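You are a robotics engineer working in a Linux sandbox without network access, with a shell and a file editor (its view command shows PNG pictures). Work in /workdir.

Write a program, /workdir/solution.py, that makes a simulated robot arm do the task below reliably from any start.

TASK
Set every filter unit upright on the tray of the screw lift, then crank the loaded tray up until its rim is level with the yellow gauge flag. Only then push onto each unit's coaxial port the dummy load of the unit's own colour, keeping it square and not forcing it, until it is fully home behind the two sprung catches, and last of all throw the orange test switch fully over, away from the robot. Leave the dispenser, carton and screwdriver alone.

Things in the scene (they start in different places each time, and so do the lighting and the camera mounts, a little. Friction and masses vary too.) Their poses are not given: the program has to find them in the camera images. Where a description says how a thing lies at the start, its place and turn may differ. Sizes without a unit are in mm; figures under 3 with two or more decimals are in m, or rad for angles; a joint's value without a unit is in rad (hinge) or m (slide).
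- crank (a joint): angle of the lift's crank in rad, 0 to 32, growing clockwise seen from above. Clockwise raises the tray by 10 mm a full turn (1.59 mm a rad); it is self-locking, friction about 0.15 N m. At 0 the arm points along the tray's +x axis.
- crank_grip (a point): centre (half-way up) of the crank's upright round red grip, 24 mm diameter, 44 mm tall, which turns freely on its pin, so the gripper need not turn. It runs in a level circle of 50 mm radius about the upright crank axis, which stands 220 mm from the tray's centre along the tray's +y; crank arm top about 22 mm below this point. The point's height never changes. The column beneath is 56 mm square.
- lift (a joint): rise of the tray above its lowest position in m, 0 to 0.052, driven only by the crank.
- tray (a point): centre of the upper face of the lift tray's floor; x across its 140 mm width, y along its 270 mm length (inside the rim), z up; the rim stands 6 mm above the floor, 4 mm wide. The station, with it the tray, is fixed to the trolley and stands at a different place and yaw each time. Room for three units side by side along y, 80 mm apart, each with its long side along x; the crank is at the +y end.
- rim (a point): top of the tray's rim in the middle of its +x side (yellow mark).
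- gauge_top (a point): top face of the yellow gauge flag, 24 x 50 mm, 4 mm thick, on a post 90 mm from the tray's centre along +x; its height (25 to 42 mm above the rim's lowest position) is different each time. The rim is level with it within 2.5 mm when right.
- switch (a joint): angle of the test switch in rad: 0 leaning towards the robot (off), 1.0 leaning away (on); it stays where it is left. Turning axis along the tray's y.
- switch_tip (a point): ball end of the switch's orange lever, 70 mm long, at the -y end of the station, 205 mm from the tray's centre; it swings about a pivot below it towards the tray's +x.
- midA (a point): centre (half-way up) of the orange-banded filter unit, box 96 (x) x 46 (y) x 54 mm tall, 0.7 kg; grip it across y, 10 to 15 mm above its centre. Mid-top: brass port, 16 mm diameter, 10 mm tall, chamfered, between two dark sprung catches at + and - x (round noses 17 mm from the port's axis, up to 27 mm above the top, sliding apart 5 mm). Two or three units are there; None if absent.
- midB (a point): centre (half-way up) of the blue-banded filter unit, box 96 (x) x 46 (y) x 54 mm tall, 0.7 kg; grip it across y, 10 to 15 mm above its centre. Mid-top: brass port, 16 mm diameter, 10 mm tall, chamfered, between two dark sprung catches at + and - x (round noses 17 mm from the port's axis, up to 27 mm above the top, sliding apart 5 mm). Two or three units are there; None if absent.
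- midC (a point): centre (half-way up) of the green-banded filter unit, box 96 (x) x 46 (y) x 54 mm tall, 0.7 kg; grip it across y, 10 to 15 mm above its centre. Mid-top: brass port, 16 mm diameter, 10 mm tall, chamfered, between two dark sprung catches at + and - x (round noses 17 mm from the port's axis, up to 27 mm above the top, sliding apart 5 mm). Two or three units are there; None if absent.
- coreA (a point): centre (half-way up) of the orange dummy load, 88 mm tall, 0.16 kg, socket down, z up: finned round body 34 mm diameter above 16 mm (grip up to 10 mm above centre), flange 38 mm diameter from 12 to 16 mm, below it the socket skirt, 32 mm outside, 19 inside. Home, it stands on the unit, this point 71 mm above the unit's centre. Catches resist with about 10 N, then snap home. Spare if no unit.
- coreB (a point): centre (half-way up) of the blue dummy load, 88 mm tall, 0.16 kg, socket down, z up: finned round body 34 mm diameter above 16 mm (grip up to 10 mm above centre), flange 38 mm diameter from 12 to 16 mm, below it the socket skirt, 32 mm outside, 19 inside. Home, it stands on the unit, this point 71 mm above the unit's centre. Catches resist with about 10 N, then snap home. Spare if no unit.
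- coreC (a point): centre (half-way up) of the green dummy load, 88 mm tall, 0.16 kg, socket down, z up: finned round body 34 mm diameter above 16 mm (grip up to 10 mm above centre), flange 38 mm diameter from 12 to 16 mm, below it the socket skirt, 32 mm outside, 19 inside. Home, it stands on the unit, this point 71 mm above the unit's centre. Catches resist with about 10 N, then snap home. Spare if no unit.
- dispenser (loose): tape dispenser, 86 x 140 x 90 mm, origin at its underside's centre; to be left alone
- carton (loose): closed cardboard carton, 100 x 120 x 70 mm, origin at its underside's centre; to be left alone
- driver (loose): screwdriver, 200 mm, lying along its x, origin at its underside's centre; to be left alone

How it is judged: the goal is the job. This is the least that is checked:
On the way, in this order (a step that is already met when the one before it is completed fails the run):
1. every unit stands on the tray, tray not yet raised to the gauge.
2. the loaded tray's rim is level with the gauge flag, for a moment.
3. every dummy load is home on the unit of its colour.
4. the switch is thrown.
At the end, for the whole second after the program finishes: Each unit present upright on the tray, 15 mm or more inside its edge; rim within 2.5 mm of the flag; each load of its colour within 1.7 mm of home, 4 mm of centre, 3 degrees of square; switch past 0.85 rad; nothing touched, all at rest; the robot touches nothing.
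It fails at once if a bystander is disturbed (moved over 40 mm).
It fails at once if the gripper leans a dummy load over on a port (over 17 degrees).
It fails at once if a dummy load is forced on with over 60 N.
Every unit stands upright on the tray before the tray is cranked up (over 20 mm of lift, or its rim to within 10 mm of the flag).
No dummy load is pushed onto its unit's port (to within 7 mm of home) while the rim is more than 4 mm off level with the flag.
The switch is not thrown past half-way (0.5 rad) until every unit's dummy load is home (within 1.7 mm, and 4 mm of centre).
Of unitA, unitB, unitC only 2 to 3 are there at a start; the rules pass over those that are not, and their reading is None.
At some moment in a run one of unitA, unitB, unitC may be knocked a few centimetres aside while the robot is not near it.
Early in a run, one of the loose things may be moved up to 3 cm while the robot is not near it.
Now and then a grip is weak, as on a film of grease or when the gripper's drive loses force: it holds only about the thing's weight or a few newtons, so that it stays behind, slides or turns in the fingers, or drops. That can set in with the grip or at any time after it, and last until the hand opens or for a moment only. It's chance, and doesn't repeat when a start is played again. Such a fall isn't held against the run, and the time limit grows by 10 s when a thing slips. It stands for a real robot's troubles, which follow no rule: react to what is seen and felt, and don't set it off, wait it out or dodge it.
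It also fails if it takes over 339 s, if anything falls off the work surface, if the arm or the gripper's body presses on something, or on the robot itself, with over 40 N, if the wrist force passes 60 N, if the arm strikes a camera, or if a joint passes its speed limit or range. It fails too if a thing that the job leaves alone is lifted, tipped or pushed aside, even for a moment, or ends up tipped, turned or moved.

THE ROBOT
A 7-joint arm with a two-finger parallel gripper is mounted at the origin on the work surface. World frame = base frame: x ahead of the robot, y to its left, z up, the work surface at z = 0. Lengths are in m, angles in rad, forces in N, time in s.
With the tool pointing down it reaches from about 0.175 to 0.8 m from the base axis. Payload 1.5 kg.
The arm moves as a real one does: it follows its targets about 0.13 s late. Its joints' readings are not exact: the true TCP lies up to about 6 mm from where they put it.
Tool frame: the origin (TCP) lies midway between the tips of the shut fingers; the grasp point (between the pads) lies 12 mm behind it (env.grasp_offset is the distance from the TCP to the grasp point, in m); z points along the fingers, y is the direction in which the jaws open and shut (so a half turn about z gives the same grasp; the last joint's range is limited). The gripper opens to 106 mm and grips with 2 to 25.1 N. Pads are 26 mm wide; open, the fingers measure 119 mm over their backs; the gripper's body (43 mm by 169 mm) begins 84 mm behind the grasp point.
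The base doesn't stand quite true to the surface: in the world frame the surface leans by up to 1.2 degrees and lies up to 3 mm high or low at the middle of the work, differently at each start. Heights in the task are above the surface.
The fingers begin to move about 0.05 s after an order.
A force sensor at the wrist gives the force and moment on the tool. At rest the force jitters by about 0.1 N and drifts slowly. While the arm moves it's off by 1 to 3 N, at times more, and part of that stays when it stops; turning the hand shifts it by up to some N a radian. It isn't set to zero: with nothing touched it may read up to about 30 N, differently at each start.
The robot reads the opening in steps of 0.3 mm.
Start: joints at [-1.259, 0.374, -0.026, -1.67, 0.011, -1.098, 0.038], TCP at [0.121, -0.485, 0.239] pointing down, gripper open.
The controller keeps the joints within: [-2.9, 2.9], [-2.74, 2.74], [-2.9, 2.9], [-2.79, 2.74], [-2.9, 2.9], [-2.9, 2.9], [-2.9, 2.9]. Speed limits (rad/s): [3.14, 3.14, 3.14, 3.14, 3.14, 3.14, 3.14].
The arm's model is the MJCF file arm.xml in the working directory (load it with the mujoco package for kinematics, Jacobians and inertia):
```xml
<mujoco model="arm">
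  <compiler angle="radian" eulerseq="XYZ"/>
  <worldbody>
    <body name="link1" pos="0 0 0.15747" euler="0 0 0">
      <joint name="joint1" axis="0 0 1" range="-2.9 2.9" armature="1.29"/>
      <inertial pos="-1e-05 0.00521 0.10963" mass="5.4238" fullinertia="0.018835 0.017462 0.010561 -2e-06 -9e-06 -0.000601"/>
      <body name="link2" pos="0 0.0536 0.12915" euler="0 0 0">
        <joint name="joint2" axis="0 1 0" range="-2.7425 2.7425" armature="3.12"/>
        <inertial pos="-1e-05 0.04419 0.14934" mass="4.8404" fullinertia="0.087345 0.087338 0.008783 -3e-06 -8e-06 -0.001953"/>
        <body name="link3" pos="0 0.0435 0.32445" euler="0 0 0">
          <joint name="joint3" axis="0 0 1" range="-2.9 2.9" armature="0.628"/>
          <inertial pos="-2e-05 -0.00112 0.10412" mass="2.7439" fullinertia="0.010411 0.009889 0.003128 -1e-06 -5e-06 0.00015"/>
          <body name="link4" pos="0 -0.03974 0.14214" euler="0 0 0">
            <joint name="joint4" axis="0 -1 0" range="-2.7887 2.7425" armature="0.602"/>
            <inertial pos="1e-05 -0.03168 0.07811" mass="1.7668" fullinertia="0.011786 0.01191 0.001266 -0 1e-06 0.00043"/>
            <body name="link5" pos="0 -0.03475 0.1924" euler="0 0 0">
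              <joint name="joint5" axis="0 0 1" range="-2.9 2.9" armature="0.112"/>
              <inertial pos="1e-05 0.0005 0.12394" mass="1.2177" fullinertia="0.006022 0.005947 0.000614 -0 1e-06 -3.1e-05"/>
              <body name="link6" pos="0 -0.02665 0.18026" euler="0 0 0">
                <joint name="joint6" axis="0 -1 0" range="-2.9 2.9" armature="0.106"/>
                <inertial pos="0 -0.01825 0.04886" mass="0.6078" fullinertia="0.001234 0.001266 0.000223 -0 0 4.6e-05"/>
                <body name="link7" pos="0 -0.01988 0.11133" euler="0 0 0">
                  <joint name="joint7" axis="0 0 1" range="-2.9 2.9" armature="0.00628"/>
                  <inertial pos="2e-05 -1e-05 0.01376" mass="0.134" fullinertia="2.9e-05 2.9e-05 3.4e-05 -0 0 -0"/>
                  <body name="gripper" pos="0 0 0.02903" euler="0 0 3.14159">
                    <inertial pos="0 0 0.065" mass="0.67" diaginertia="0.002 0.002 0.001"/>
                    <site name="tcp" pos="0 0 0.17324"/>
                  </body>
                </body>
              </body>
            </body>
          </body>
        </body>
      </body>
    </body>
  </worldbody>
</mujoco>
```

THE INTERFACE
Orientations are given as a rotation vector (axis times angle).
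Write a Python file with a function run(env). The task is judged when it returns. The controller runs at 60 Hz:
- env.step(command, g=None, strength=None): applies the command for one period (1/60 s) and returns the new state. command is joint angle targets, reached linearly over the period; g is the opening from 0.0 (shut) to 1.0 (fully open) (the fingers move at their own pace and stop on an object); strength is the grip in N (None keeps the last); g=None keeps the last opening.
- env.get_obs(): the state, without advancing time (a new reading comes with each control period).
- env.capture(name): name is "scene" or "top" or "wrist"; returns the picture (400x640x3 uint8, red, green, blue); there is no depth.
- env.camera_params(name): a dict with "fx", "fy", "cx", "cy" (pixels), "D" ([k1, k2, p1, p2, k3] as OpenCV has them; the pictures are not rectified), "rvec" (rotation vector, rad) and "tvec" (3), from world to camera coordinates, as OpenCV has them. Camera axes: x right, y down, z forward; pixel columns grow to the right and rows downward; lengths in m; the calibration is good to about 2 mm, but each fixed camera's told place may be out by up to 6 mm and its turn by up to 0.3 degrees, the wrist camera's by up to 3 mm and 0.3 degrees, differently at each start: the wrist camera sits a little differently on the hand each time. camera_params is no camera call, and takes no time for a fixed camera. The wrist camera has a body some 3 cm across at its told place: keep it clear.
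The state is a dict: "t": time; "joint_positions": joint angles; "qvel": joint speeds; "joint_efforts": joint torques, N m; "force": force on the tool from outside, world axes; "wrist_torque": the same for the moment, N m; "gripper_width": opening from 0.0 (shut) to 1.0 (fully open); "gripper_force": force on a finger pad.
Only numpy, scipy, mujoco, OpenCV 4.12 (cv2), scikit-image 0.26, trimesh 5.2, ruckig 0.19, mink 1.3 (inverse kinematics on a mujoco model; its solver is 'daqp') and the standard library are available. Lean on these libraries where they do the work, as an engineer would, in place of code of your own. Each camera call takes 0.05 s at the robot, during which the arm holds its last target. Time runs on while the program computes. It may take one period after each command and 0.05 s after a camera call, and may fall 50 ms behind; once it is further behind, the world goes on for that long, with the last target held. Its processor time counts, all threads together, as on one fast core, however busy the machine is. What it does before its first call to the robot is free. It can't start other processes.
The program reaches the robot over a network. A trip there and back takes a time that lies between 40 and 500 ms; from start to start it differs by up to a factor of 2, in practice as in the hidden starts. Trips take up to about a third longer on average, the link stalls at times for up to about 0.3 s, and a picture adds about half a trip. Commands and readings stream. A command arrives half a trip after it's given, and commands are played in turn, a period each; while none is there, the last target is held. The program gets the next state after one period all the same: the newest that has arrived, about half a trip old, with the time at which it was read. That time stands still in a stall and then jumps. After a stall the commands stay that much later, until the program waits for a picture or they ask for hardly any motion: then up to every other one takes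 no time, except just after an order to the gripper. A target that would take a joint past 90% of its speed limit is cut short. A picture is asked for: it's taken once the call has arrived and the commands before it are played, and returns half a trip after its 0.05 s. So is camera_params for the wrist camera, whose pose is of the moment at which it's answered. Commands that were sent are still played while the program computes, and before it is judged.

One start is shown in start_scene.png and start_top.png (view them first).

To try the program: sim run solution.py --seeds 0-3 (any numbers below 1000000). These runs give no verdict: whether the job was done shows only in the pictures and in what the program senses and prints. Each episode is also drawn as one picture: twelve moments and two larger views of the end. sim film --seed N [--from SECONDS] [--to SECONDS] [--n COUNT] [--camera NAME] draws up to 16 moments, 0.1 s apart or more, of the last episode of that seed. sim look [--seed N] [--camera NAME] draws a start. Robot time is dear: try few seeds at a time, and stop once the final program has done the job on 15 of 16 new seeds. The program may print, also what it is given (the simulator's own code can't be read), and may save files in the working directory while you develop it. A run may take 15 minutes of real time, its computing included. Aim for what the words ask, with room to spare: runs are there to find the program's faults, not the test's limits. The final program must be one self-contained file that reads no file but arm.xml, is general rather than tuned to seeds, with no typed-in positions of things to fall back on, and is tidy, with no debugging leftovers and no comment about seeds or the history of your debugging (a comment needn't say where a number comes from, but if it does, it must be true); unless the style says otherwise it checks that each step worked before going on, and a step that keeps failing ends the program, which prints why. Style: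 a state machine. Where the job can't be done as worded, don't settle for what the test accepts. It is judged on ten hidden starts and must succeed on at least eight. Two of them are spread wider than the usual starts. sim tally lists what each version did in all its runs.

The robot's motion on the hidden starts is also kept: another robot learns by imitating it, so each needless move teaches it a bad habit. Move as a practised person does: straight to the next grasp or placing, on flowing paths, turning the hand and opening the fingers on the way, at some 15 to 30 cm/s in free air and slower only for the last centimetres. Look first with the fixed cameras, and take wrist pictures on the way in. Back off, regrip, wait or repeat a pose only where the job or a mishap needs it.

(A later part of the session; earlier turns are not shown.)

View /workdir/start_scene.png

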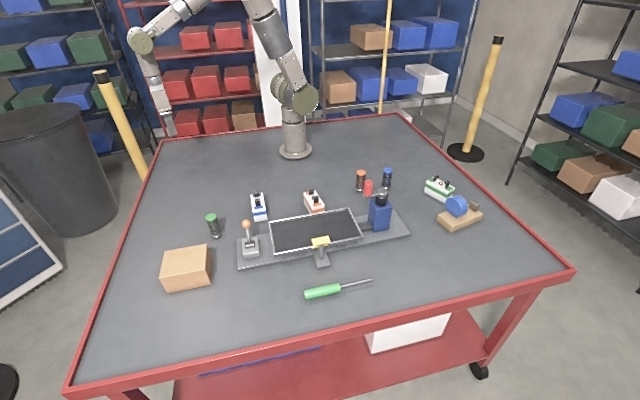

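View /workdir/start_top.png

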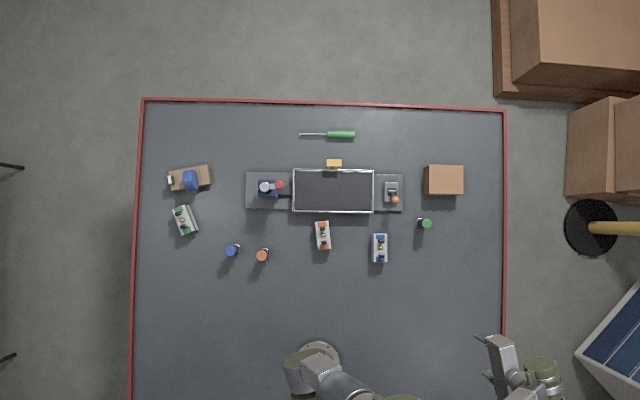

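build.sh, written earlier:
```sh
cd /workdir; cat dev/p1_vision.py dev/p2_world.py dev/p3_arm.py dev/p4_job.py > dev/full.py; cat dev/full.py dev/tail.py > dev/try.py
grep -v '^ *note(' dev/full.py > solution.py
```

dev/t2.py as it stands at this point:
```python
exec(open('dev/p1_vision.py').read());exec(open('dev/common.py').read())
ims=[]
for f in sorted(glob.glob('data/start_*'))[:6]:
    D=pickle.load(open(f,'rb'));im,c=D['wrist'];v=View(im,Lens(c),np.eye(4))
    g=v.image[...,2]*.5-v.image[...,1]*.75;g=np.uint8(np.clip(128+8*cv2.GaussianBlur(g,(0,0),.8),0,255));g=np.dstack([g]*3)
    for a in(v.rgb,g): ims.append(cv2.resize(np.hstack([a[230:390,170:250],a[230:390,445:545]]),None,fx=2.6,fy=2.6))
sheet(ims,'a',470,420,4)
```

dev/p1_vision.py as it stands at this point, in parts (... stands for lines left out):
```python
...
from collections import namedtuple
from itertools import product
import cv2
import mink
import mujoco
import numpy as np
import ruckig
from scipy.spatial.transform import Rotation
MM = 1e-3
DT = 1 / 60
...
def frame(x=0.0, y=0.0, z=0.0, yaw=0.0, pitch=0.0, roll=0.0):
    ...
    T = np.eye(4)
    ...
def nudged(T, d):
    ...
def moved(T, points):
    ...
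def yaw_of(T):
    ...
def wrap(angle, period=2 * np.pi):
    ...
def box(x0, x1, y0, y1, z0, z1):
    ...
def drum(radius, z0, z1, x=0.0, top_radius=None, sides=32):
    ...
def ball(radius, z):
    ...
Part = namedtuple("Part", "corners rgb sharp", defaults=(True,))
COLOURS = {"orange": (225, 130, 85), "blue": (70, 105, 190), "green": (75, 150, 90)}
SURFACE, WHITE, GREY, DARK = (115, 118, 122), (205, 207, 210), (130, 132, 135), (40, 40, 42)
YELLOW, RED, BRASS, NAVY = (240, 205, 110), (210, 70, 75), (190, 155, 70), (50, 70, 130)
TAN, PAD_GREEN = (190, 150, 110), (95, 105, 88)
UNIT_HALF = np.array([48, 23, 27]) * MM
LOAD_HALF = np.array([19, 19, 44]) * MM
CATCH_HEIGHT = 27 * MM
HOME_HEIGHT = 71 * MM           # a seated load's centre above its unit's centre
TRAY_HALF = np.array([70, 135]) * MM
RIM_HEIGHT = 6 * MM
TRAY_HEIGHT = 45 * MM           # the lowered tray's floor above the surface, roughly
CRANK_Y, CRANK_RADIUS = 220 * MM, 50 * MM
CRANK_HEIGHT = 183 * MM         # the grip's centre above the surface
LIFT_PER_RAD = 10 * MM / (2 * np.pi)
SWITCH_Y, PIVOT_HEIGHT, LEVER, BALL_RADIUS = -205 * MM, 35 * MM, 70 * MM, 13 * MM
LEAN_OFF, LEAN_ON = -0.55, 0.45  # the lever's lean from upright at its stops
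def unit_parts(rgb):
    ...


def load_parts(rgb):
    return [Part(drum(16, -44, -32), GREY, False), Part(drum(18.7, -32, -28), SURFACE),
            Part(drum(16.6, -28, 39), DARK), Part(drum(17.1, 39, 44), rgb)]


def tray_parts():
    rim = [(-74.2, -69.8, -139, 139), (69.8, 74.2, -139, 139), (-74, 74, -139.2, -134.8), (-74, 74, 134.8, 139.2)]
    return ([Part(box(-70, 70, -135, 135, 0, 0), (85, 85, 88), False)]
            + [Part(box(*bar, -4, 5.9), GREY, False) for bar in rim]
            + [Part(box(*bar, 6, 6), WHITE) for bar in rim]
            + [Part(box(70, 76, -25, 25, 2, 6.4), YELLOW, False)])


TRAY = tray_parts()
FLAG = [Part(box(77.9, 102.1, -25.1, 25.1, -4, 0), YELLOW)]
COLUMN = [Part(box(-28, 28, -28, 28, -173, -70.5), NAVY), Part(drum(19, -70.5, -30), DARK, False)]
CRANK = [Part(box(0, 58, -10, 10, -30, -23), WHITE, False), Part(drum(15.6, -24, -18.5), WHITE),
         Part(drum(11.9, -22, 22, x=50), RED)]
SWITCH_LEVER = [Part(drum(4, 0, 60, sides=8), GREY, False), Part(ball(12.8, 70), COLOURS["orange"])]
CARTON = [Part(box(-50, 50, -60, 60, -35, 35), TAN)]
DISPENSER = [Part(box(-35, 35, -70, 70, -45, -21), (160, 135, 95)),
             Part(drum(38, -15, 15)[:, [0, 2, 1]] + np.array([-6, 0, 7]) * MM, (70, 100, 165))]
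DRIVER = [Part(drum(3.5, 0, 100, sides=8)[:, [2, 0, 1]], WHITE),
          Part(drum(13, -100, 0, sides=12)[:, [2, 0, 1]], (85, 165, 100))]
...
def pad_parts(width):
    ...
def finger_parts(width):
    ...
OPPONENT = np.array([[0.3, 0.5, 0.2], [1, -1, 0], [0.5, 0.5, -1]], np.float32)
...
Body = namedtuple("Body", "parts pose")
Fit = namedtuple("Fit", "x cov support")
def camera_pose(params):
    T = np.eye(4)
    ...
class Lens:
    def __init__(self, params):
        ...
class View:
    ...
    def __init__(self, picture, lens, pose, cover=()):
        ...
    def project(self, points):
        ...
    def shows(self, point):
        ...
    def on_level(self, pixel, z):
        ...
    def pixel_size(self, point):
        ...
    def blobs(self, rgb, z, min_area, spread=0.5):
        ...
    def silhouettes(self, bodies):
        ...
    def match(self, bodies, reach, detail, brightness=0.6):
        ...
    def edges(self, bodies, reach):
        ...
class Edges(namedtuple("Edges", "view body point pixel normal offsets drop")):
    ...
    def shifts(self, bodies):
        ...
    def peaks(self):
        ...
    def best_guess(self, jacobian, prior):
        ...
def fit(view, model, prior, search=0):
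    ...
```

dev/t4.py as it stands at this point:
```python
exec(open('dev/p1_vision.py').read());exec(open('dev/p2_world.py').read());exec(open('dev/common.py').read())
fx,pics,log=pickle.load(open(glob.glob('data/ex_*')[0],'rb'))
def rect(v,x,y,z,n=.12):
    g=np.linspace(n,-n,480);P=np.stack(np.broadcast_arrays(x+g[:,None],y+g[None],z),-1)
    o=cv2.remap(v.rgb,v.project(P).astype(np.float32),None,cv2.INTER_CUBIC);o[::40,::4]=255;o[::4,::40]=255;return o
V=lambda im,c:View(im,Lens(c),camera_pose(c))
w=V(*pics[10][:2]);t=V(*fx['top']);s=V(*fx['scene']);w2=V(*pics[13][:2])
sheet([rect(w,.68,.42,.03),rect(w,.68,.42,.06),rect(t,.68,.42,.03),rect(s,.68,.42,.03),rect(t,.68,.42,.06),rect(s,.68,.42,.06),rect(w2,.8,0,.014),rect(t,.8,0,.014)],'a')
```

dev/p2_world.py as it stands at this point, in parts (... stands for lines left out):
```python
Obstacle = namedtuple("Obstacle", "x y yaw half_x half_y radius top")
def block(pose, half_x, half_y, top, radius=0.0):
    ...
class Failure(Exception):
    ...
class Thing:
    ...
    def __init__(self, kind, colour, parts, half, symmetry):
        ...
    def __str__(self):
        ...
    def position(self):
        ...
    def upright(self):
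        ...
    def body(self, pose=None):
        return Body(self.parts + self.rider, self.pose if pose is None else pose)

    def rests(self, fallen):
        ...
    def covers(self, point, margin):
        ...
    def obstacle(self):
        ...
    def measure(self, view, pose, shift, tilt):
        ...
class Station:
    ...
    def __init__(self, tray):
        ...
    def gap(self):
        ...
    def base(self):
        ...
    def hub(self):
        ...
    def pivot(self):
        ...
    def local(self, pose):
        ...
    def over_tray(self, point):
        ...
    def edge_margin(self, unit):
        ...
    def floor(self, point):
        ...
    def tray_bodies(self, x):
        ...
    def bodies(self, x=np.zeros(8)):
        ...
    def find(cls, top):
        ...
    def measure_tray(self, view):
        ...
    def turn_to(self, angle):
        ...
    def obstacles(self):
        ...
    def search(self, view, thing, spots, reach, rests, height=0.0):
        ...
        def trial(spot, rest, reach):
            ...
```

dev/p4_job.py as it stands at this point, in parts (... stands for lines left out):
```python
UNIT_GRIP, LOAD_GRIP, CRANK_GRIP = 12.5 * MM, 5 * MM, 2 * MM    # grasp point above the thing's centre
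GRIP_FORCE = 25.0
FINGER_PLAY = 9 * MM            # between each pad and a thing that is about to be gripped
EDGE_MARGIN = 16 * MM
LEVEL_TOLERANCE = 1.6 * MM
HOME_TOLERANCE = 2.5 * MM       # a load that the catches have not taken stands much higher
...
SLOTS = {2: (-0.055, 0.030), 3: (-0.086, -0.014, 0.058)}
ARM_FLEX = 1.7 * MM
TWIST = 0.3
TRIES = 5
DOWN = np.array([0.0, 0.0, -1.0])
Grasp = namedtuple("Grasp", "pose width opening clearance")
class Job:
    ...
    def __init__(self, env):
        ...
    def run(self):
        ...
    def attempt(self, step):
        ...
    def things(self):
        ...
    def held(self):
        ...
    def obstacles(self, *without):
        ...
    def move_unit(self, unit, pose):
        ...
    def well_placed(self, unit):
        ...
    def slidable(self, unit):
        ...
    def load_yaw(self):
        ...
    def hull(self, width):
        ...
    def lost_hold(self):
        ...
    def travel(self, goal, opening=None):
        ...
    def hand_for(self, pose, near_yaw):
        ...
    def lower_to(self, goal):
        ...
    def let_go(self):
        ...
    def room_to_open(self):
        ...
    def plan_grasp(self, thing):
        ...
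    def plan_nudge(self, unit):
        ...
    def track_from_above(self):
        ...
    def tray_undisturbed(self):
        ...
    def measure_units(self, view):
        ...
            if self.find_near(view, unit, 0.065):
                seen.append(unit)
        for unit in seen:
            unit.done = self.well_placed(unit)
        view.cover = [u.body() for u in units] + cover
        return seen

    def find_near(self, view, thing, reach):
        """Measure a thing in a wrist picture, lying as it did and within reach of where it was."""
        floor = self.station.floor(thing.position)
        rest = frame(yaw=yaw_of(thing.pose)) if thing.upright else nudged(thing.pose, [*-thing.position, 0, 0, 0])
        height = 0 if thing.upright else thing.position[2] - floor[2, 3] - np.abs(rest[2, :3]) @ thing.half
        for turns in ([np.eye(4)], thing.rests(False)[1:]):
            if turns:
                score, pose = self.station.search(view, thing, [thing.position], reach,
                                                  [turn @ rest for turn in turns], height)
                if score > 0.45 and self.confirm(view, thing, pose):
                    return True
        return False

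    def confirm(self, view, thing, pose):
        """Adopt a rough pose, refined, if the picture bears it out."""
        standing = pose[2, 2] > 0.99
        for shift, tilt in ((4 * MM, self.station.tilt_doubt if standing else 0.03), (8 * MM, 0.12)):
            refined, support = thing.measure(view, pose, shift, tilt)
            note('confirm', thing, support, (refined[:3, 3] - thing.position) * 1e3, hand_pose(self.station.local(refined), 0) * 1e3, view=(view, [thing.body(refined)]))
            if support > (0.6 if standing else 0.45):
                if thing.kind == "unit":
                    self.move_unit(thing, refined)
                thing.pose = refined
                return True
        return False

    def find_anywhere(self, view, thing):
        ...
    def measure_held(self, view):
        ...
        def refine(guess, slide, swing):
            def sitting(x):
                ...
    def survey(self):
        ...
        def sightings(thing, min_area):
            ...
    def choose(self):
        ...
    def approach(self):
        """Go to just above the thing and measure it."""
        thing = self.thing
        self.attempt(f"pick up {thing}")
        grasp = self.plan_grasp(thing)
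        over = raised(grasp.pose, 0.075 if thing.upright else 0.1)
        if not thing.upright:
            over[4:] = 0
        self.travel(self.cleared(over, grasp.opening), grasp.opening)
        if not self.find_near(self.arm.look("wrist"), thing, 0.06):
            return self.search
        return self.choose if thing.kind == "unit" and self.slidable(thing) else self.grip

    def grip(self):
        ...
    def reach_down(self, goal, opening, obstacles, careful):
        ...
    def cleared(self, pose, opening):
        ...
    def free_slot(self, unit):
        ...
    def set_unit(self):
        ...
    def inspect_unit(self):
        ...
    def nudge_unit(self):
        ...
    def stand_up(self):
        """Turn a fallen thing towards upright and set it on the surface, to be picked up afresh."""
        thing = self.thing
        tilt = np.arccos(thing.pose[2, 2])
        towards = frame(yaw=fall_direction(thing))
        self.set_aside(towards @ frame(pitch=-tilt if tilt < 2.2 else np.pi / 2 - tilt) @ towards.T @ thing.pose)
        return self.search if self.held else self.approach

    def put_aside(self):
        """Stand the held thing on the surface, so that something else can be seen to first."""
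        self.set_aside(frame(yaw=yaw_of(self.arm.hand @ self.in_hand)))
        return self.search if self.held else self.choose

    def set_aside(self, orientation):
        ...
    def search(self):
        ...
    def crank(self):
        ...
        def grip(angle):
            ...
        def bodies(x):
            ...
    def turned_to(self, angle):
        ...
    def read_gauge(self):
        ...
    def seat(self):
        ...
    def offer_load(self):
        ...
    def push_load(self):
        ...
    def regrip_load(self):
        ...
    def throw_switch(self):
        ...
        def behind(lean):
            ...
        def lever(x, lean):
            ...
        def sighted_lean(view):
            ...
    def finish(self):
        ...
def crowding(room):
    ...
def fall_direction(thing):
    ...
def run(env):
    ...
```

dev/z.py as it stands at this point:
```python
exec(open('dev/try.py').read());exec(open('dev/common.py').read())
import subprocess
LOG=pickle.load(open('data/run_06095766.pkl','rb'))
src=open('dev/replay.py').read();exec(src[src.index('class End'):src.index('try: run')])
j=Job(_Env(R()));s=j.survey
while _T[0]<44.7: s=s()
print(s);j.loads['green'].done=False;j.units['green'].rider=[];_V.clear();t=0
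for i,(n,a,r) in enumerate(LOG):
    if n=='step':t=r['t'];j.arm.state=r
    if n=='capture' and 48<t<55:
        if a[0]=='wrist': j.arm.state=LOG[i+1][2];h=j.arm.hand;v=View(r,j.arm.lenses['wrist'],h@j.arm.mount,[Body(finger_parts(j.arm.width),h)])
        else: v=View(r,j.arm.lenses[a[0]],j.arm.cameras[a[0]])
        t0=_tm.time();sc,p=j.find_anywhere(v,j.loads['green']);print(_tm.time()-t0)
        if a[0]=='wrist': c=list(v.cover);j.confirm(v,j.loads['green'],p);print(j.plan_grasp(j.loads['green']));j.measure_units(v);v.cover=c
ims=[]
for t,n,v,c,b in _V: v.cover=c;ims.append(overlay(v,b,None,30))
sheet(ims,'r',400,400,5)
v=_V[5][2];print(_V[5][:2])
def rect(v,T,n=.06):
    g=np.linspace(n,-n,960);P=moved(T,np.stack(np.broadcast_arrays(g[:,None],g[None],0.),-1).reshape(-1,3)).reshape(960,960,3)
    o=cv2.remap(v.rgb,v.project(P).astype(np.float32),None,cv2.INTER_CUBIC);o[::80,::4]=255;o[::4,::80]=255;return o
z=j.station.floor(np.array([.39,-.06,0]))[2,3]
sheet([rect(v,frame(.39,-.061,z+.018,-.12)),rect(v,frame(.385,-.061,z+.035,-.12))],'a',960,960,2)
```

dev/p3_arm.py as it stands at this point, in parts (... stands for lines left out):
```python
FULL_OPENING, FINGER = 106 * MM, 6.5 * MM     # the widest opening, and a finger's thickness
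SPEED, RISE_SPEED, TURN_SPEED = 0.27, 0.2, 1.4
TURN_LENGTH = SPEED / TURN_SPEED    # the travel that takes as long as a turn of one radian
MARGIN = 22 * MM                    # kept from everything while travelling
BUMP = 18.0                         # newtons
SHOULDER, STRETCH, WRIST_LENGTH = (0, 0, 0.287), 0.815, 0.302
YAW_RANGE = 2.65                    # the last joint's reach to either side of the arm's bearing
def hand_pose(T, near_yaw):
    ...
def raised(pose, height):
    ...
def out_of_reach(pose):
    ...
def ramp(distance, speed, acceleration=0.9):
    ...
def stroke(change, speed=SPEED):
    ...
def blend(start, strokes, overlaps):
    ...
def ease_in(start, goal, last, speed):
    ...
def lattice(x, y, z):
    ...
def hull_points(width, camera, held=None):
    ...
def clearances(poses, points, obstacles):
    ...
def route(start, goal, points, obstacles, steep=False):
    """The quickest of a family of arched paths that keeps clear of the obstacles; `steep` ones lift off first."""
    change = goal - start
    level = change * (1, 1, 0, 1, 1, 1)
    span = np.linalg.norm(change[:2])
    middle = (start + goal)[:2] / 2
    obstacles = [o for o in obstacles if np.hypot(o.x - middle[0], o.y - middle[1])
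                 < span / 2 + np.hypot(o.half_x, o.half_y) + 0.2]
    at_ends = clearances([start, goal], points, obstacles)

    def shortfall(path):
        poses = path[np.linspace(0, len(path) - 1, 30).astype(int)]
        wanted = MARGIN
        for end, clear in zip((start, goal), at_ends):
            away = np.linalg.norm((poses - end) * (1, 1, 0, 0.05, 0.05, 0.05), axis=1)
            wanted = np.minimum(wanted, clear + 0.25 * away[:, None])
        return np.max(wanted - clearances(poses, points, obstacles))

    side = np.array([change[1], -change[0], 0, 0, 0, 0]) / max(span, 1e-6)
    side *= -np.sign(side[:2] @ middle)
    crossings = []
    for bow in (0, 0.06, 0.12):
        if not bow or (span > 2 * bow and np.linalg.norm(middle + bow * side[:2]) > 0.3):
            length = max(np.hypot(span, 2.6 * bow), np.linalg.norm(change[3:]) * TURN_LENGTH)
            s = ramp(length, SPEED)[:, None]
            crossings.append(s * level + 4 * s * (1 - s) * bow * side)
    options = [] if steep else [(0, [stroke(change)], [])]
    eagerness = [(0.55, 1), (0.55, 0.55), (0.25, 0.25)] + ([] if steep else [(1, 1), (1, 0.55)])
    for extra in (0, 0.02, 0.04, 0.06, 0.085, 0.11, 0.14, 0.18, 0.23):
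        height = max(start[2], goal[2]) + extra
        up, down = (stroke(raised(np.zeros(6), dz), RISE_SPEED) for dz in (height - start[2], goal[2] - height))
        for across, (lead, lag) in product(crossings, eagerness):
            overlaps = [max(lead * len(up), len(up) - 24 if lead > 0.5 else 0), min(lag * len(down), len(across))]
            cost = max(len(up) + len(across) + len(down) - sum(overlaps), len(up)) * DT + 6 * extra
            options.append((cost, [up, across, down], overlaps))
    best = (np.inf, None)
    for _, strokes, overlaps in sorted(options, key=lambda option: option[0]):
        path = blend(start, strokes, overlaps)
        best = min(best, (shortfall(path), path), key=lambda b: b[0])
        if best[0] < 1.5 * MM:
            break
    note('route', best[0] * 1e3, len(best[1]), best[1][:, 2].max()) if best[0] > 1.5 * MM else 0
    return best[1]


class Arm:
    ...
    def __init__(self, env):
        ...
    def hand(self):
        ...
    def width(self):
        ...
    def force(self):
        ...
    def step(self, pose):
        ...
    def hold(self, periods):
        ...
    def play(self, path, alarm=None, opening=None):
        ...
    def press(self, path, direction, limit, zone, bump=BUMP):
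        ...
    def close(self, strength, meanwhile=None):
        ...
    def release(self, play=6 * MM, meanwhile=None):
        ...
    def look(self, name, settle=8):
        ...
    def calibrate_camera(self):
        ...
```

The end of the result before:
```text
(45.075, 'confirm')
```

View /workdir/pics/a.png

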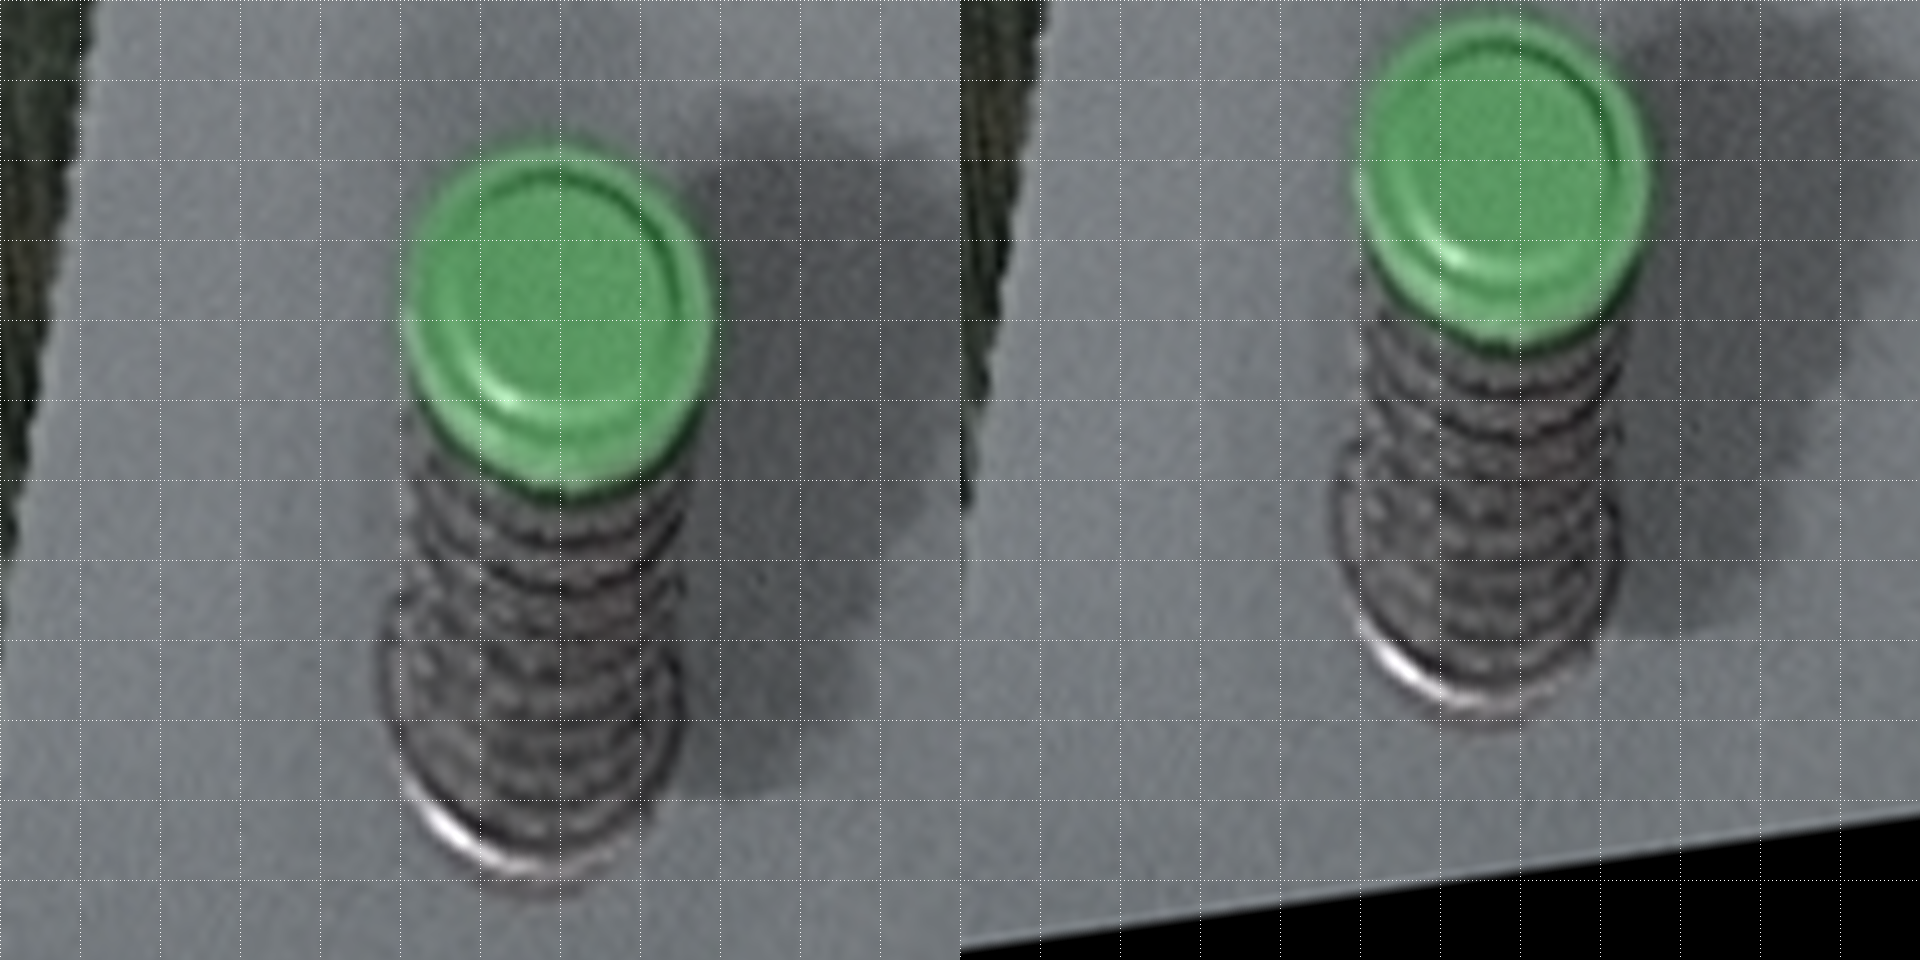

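```bash
cd /workdir; sed -i 's/v=_V\[5\]/v=_V[7]/' dev/z.py; python dev/z.py | tail -1
```

View /workdir/pics/a.png

```text
(45.075, 'confirm')
```

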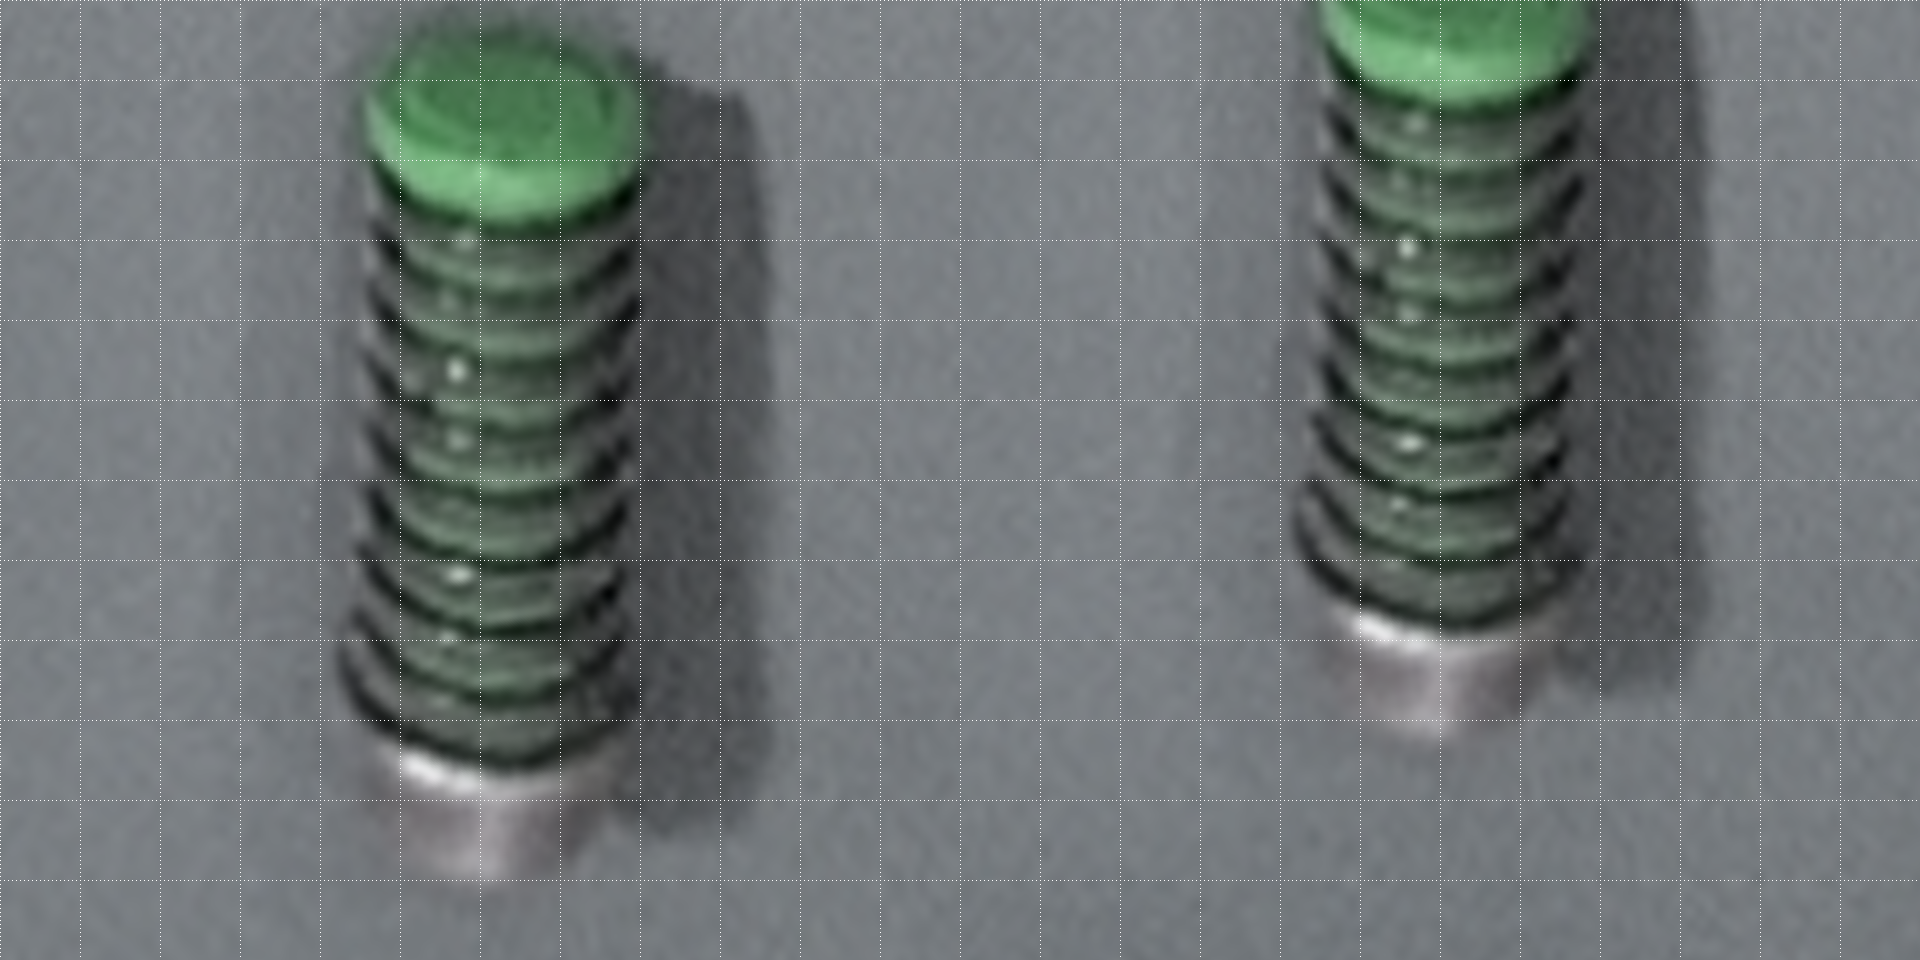

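```bash
cd /workdir; python - <<'E'
exec(open('dev/ed.py').read())
J='p4_job.py'
sub('p1_vision.py',("def tray_parts():",'''def lying_load_parts(rgb):
    """Seen from the side, the coloured core shows between the fins, which are no darker than a shadow."""
    core = tuple(0.45 * np.array(rgb) + 0.55 * np.array((75, 75, 78)))
    return [Part(drum(16, -44, -28), GREY, False), Part(drum(17, -28, 39), (104, 107, 111)),
            Part(drum(12, -28, 39), core), Part(drum(17.1, 39, 44), rgb)]


def tray_parts():'''))
sub('p2_world.py',("        return Body(self.parts + self.rider, self.pose if pose is None else pose)","""        pose = self.pose if pose is None else pose
        if self.kind == "load" and abs(pose[2, 2]) < 0.5:
            return Body(lying_load_parts(self.rgb), pose)
        return Body(self.parts + self.rider, pose)"""))
rep(J,"        thing = self.thing\n        tilt = np.arccos","    def put_aside",'''        thing = self.thing
        tilt, towards = np.arccos(thing.pose[2, 2]), frame(yaw=fall_direction(thing))
        turn = towards @ frame(pitch=-tilt if tilt < 2.2 else np.pi / 2 - tilt) @ towards.T
        if (turn @ self.arm.hand)[2, 2] < np.cos(1.08):
            # The hand would end up too flat: first move the thing, as it lies, to where there is more room.
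            turn = np.eye(4)
        self.set_aside(turn @ thing.pose)
        return self.search if self.held else self.approach

''')
E
sh dev/build.sh; sed -i '/^v=_V/,$d' dev/z.py; python dev/z.py | tail -17 | grep -E 'load|Grasp'
cat > dev/k.py <<'E'
exec(open('dev/try.py').read());exec(open('dev/common.py').read())
D=pickle.load(open(sorted(glob.glob('data/start_*'))[3],'rb'))
class E:
    grasp_offset=.0115
    def __init__(s): s.o=dict(D['obs']);s.Q=[];s.err=[]
    def get_obs(s):return s.o
    def capture(s,n):return D[n][0]
    def camera_params(s,n):return D[n][1]
    def step(s,q,g,f):
        s.o=dict(s.o,joint_positions=q.copy(),gripper_width=max(g,.32));s.Q.append(q.copy());j.arm.state=s.o
        e=np.linalg.inv(frame(*j.arm.pose))@j.arm.hand;s.err.append((np.linalg.norm(e[:3,3])*1e3,Rotation.from_matrix(e[:3,:3]).magnitude()));return s.o
j=None;e=E();j=Job(e);j.survey();j.track_from_above=lambda:0
for t in [*j.units.values(),*j.loads.values()]: t.pose=frame(-1,-1,0)
L=j.loads['green']
for xy in[(.3,.1),(.42,-.1),(.5,-.4)]:
  for yaw in np.arange(8)*np.pi/4+.1:
    e.Q.clear();e.err.clear();L.pose=frame(*xy,.019,yaw,np.pi/2);j.thing=L
    g=j.plan_grasp(L);over=raised(g.pose,.1);over[4:]=0;j.travel(over);j.reach_down(g.pose,g.opening,j.obstacles(L)[3:],True);n=len(e.Q)
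    j.in_hand=np.linalg.inv(j.arm.hand)@L.pose;j.held_width=.034;j.stand_up();p=j.arm.pose.copy();up=L.upright
    g2=j.plan_grasp(L);j.travel(raised(g2.pose,.075));Q=np.array(e.Q)
    print(xy,round(yaw,1),g.pose[3:5],p[[0,1,3,4]],up,'err',np.max(e.err,0),'v',np.abs(np.diff(Q,axis=0)).max().round(3)*60,'q',np.abs(Q).max(0)[[2,4,6]],Q[-1][[2,4]],len(Q))
E
python dev/k.py | grep -v lowered
```

View /workdir/pics/r.png

```text
 45.1 anywhere the green load 0.727 [ 0.37 -0.07  0.02  0.24  1.55  0.3 ]
 45.1 confirm the green load 0.222 [-228.6    19.53 -158.38] [-243.25  -26.85  -56.45 -117.13 1554.97  -42.86]
 45.1 confirm the green load 0.614 [-204.6    19.4  -151.51] [-219.14  -27.41  -50.    -83.68 1193.78    1.58]
Grasp(pose=array([ 0.39, -0.07,  0.03, -0.07,  0.59,  0.  ]), width=0.034, opening=0.052000000000000005, clearance=np.float32(0.013802946))
 45.1 anywhere the green load 0.725 [ 0.39 -0.07  0.02  0.24  1.55  0.3 ]
 45.1 confirm the green load 0.624 [  0.81   6.18 -10.91] [ -218.41   -21.29   -60.95  3077.79  1555.05 -3073.55]
Grasp(pose=array([ 0.39, -0.06,  0.02, -0.11,  0.53, -0.  ]), width=0.034, opening=0.052000000000000005, clearance=np.float32(0.015524499))
 45.1 anywhere the green load 0.513 [ 0.41 -0.07  0.02  0.24  1.55 -2.71]
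  0.0 pads [-1.09  2.62  0.11] 0.615
Traceback (most recent call last):
  File "/workdir/dev/k.py", line 18, in <module>
    g=j.plan_grasp(L);over=raised(g.pose,.1);over[4:]=0;j.travel(over);j.reach_down(g.pose,g.opening,j.obstacles(L)[3:],True);n=len(e.Q)
                                                                       ~~~~~~~~~~~~^^^^^^^^^^^^^^^^^^^^^^^^^^^^^^^^^^^^^^^^^^
  File "<string>", line 1211, in reach_down
  File "<string>", line 662, in route
  File "<string>", line 645, in clearances
TypeError: Obstacle.__new__() missing 7 required positional arguments: 'x', 'y', 'yaw', 'half_x', 'half_y', 'radius', and 'top'
```

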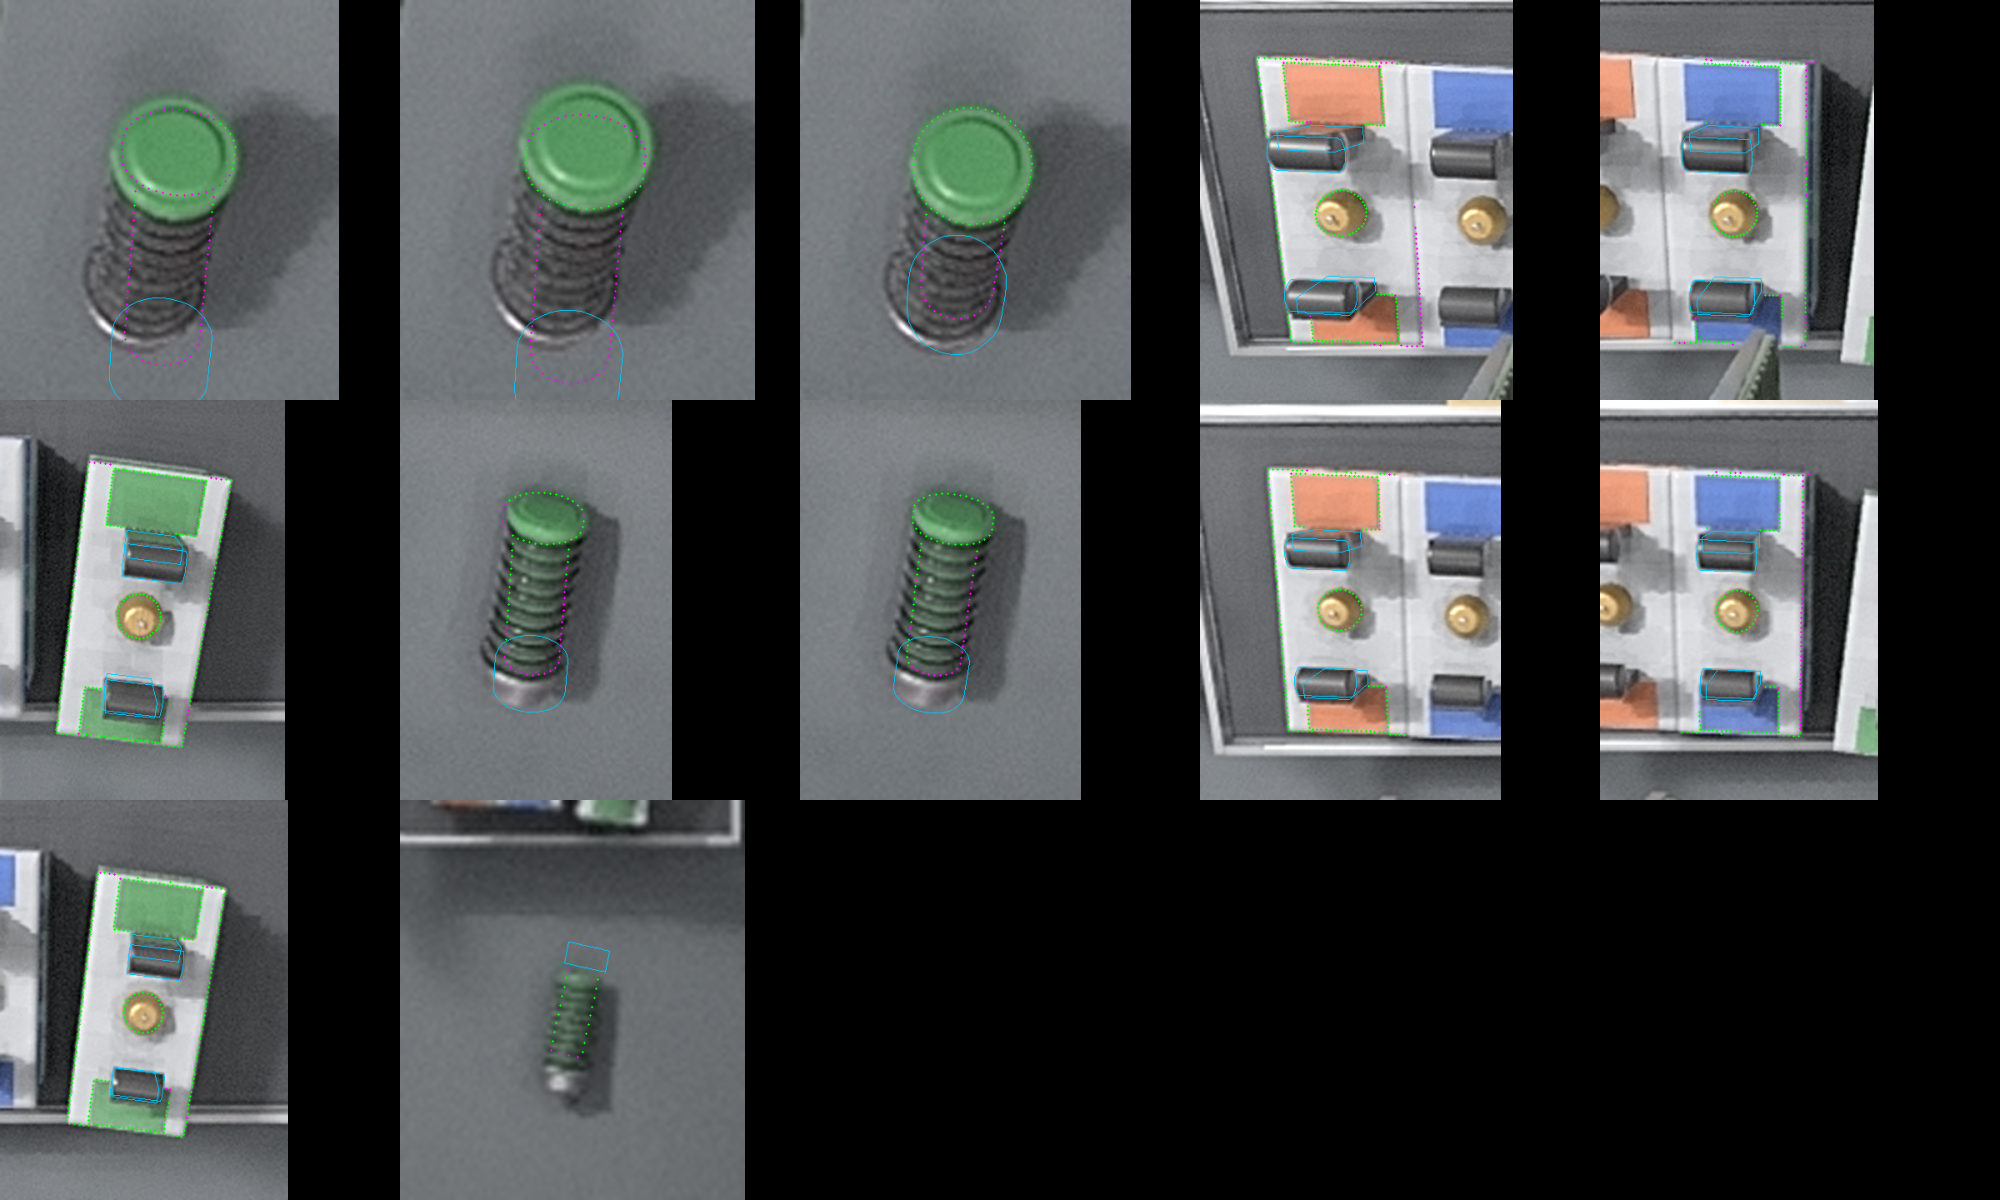

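```bash
cd /workdir; python - <<'E'
exec(open('dev/ed.py').read())
J='p4_job.py'
sub('p1_vision.py',("Part(drum(16, -44, -28), GREY, False)","Part(drum(16, -44, -28), (150, 150, 152), False)"))
sub('p3_arm.py',("""    obstacles = [o for o in obstacles if np.hypot(o.x - middle[0], o.y - middle[1])
                 < span / 2 + np.hypot(o.half_x, o.half_y) + 0.2]""","""    obstacles = [o for o in obstacles if np.hypot(o.x - middle[0], o.y - middle[1])
                 < span / 2 + np.hypot(o.half_x, o.half_y) + 0.2] or obstacles"""))
rep(J,"    def find_near","    def confirm",'''    def find_near(self, view, thing, reach):
        """Measure a thing in a wrist picture, within reach of where it was and upright if it was."""
        if thing.upright:
            height, trials = 0.0, [[frame(yaw=yaw_of(thing.pose))], thing.rests(False)]
        else:
            foot = thing.position[2] - np.abs(thing.pose[2, :3]) @ thing.half
            height, trials = foot - self.station.floor(thing.position)[2, 3], [thing.rests(True) + thing.rests(False)]
        for rests in trials:
            score, pose = self.station.search(view, thing, [thing.position], reach, rests, height)
            if score > 0.45 and self.confirm(view, thing, pose):
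                return True
        return False

''')
E
sh dev/build.sh; wc -l dev/p*.py; python dev/k.py | grep -v lowered
```

```text
  351 dev/p1_vision.py
  202 dev/p2_world.py
  266 dev/p3_arm.py
  750 dev/p4_job.py
 1569 total
  0.0 pads [-1.09  2.62  0.11] 0.615
(0.3, 0.1) 0.1 [0.1  0.79] [ 0.36  0.13  0.1  -0.79] True err [37.19  0.06] v 2.52 q [1.36 1.55 1.16] [-0.88  0.78] 605
(0.3, 0.1) 0.9 [0.89 0.79] [ 0.36  0.13  0.89 -0.79] True err [54.24  0.15] v 2.52 q [2.85 2.67 2.85] [1.11 2.67] 599
(0.3, 0.1) 1.7 [-1.47 -0.79] [ 0.36  0.13 -1.47  0.79] True err [16.52  0.02] v 2.52 q [1.39 2.85 1.63] [0.98 2.69] 440
(0.3, 0.1) 2.5 [-0.69 -0.79] [ 0.36  0.13 -0.69  0.79] True err [34.99  0.06] v 2.52 q [1.27 2.85 2.11] [0.89 2.73] 471
(0.3, 0.1) 3.2 [ 0.1  -0.79] [0.36 0.17 0.1  0.79] True err [115.17   0.14] v 2.52 q [1.14 2.85 2.65] [ 0.05 -0.03] 509
(0.3, 0.1) 4.0 [-2.26  0.79] [ 0.36  0.16 -2.26 -0.78] True err [74.03  0.19] v 2.52 q [2.4  2.85 2.66] [0.61 2.85] 471
(0.3, 0.1) 4.8 [-1.47  0.79] [ 0.36  0.13 -1.47 -0.79] True err [1.97 0.01] v 2.52 q [1.35 2.85 1.77] [0.6  2.85] 445
(0.3, 0.1) 5.6 [-0.69  0.79] [ 0.36  0.13 -0.69 -0.79] True err [3.95 0.01] v 2.52 q [1.16 2.85 2.19] [0.6  2.85] 471
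(0.42, -0.1) 0.1 [0.1  0.79] [ 0.42 -0.1   0.1  -0.79] True err [21.74  0.04] v 2.52 q [1.24 2.85 2.85] [0.51 2.85] 534
(0.42, -0.1) 0.9 [-2.26 -0.79] [ 0.42 -0.1  -2.26  0.79] True err [9.51 0.02] v 2.52 q [1.34 2.85 1.75] [0.83 2.69] 471
(0.42, -0.1) 1.7 [-1.47 -0.79] [ 0.42 -0.1  -1.47  0.79] True err [1.79 0.  ] v 2.52 q [1.23 2.85 1.94] [0.83 2.69] 413
(0.42, -0.1) 2.5 [-0.69 -0.79] [ 0.42 -0.1  -0.69  0.79] True err [59.66  0.13] v 2.52 q [1.21 2.85 2.57] [0.69 2.76] 470
(0.42, -0.1) 3.2 [ 0.1  -0.79] [ 0.36 -0.13  0.1   0.79] True err [57.23  0.11] v 2.52 q [1.24 2.85 2.85] [-0.11  0.07] 534
(0.42, -0.1) 4.0 [-2.26  0.79] [ 0.42 -0.1  -2.26 -0.79] True err [0.29 0.  ] v 2.52 q [0.37 1.17 2.75] [ 0.02 -0.01] 471
(0.42, -0.1) 4.8 [-1.47  0.79] [ 0.42 -0.1  -1.47 -0.79] True err [0.22 0.  ] v 2.52 q [0.44 1.13 2.85] [ 0. -0.] 414
(0.42, -0.1) 5.6 [-0.69  0.79] [ 0.42 -0.1  -0.69 -0.79] True err [37.88  0.08] v 2.52 q [0.68 2.85 1.81] [0.51 2.85] 471
(0.5, -0.4) 0.1 [-3.04 -0.79] [ 0.5  -0.4  -3.04  0.79] True err [0.2 0. ] v 1.7999999999999998 q [1.16 2.85 2.12] [0.58 2.7 ] 537
(0.5, -0.4) 0.9 [-2.26 -0.54] [ 0.5  -0.4  -2.26  1.04] True err [0.23 0.  ] v 1.98 q [1.34 2.85 2.14] [0.71 2.61] 470
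(0.5, -0.4) 1.7 [-1.47 -0.79] [ 0.5  -0.4  -1.47  0.79] True err [0.24 0.  ] v 2.52 q [0.88 2.85 2.35] [0.56 2.72] 413
(0.5, -0.4) 2.5 [-0.69 -0.79] [ 0.44 -0.4  -0.69  0.79] True err [23.74  0.06] v 2.52 q [1.61 2.84 2.85] [0.74 2.62] 470
(0.5, -0.4) 3.2 [ 0.1  -0.79] [ 0.46 -0.38  0.1   0.77] True err [99.54  0.12] v 2.52 q [1.99 2.77 2.85] [0.91 2.56] 533
(0.5, -0.4) 4.0 [-2.26  0.79] [ 0.47 -0.37 -2.26 -0.79] True err [0.2 0. ] v 2.52 q [1.13 2.85 2.22] [0.39 2.85] 471
(0.5, -0.4) 4.8 [-1.47  0.79] [ 0.5  -0.4  -1.47 -0.79] True err [0.2 0. ] v 2.52 q [0.86 2.85 2.35] [0.37 2.85] 433
(0.5, -0.4) 5.6 [-0.69  0.54] [ 0.5  -0.4  -0.69 -1.04] True err [62.36  0.16] v 2.52 q [1.09 2.85 2.85] [0.37 2.85] 470
```

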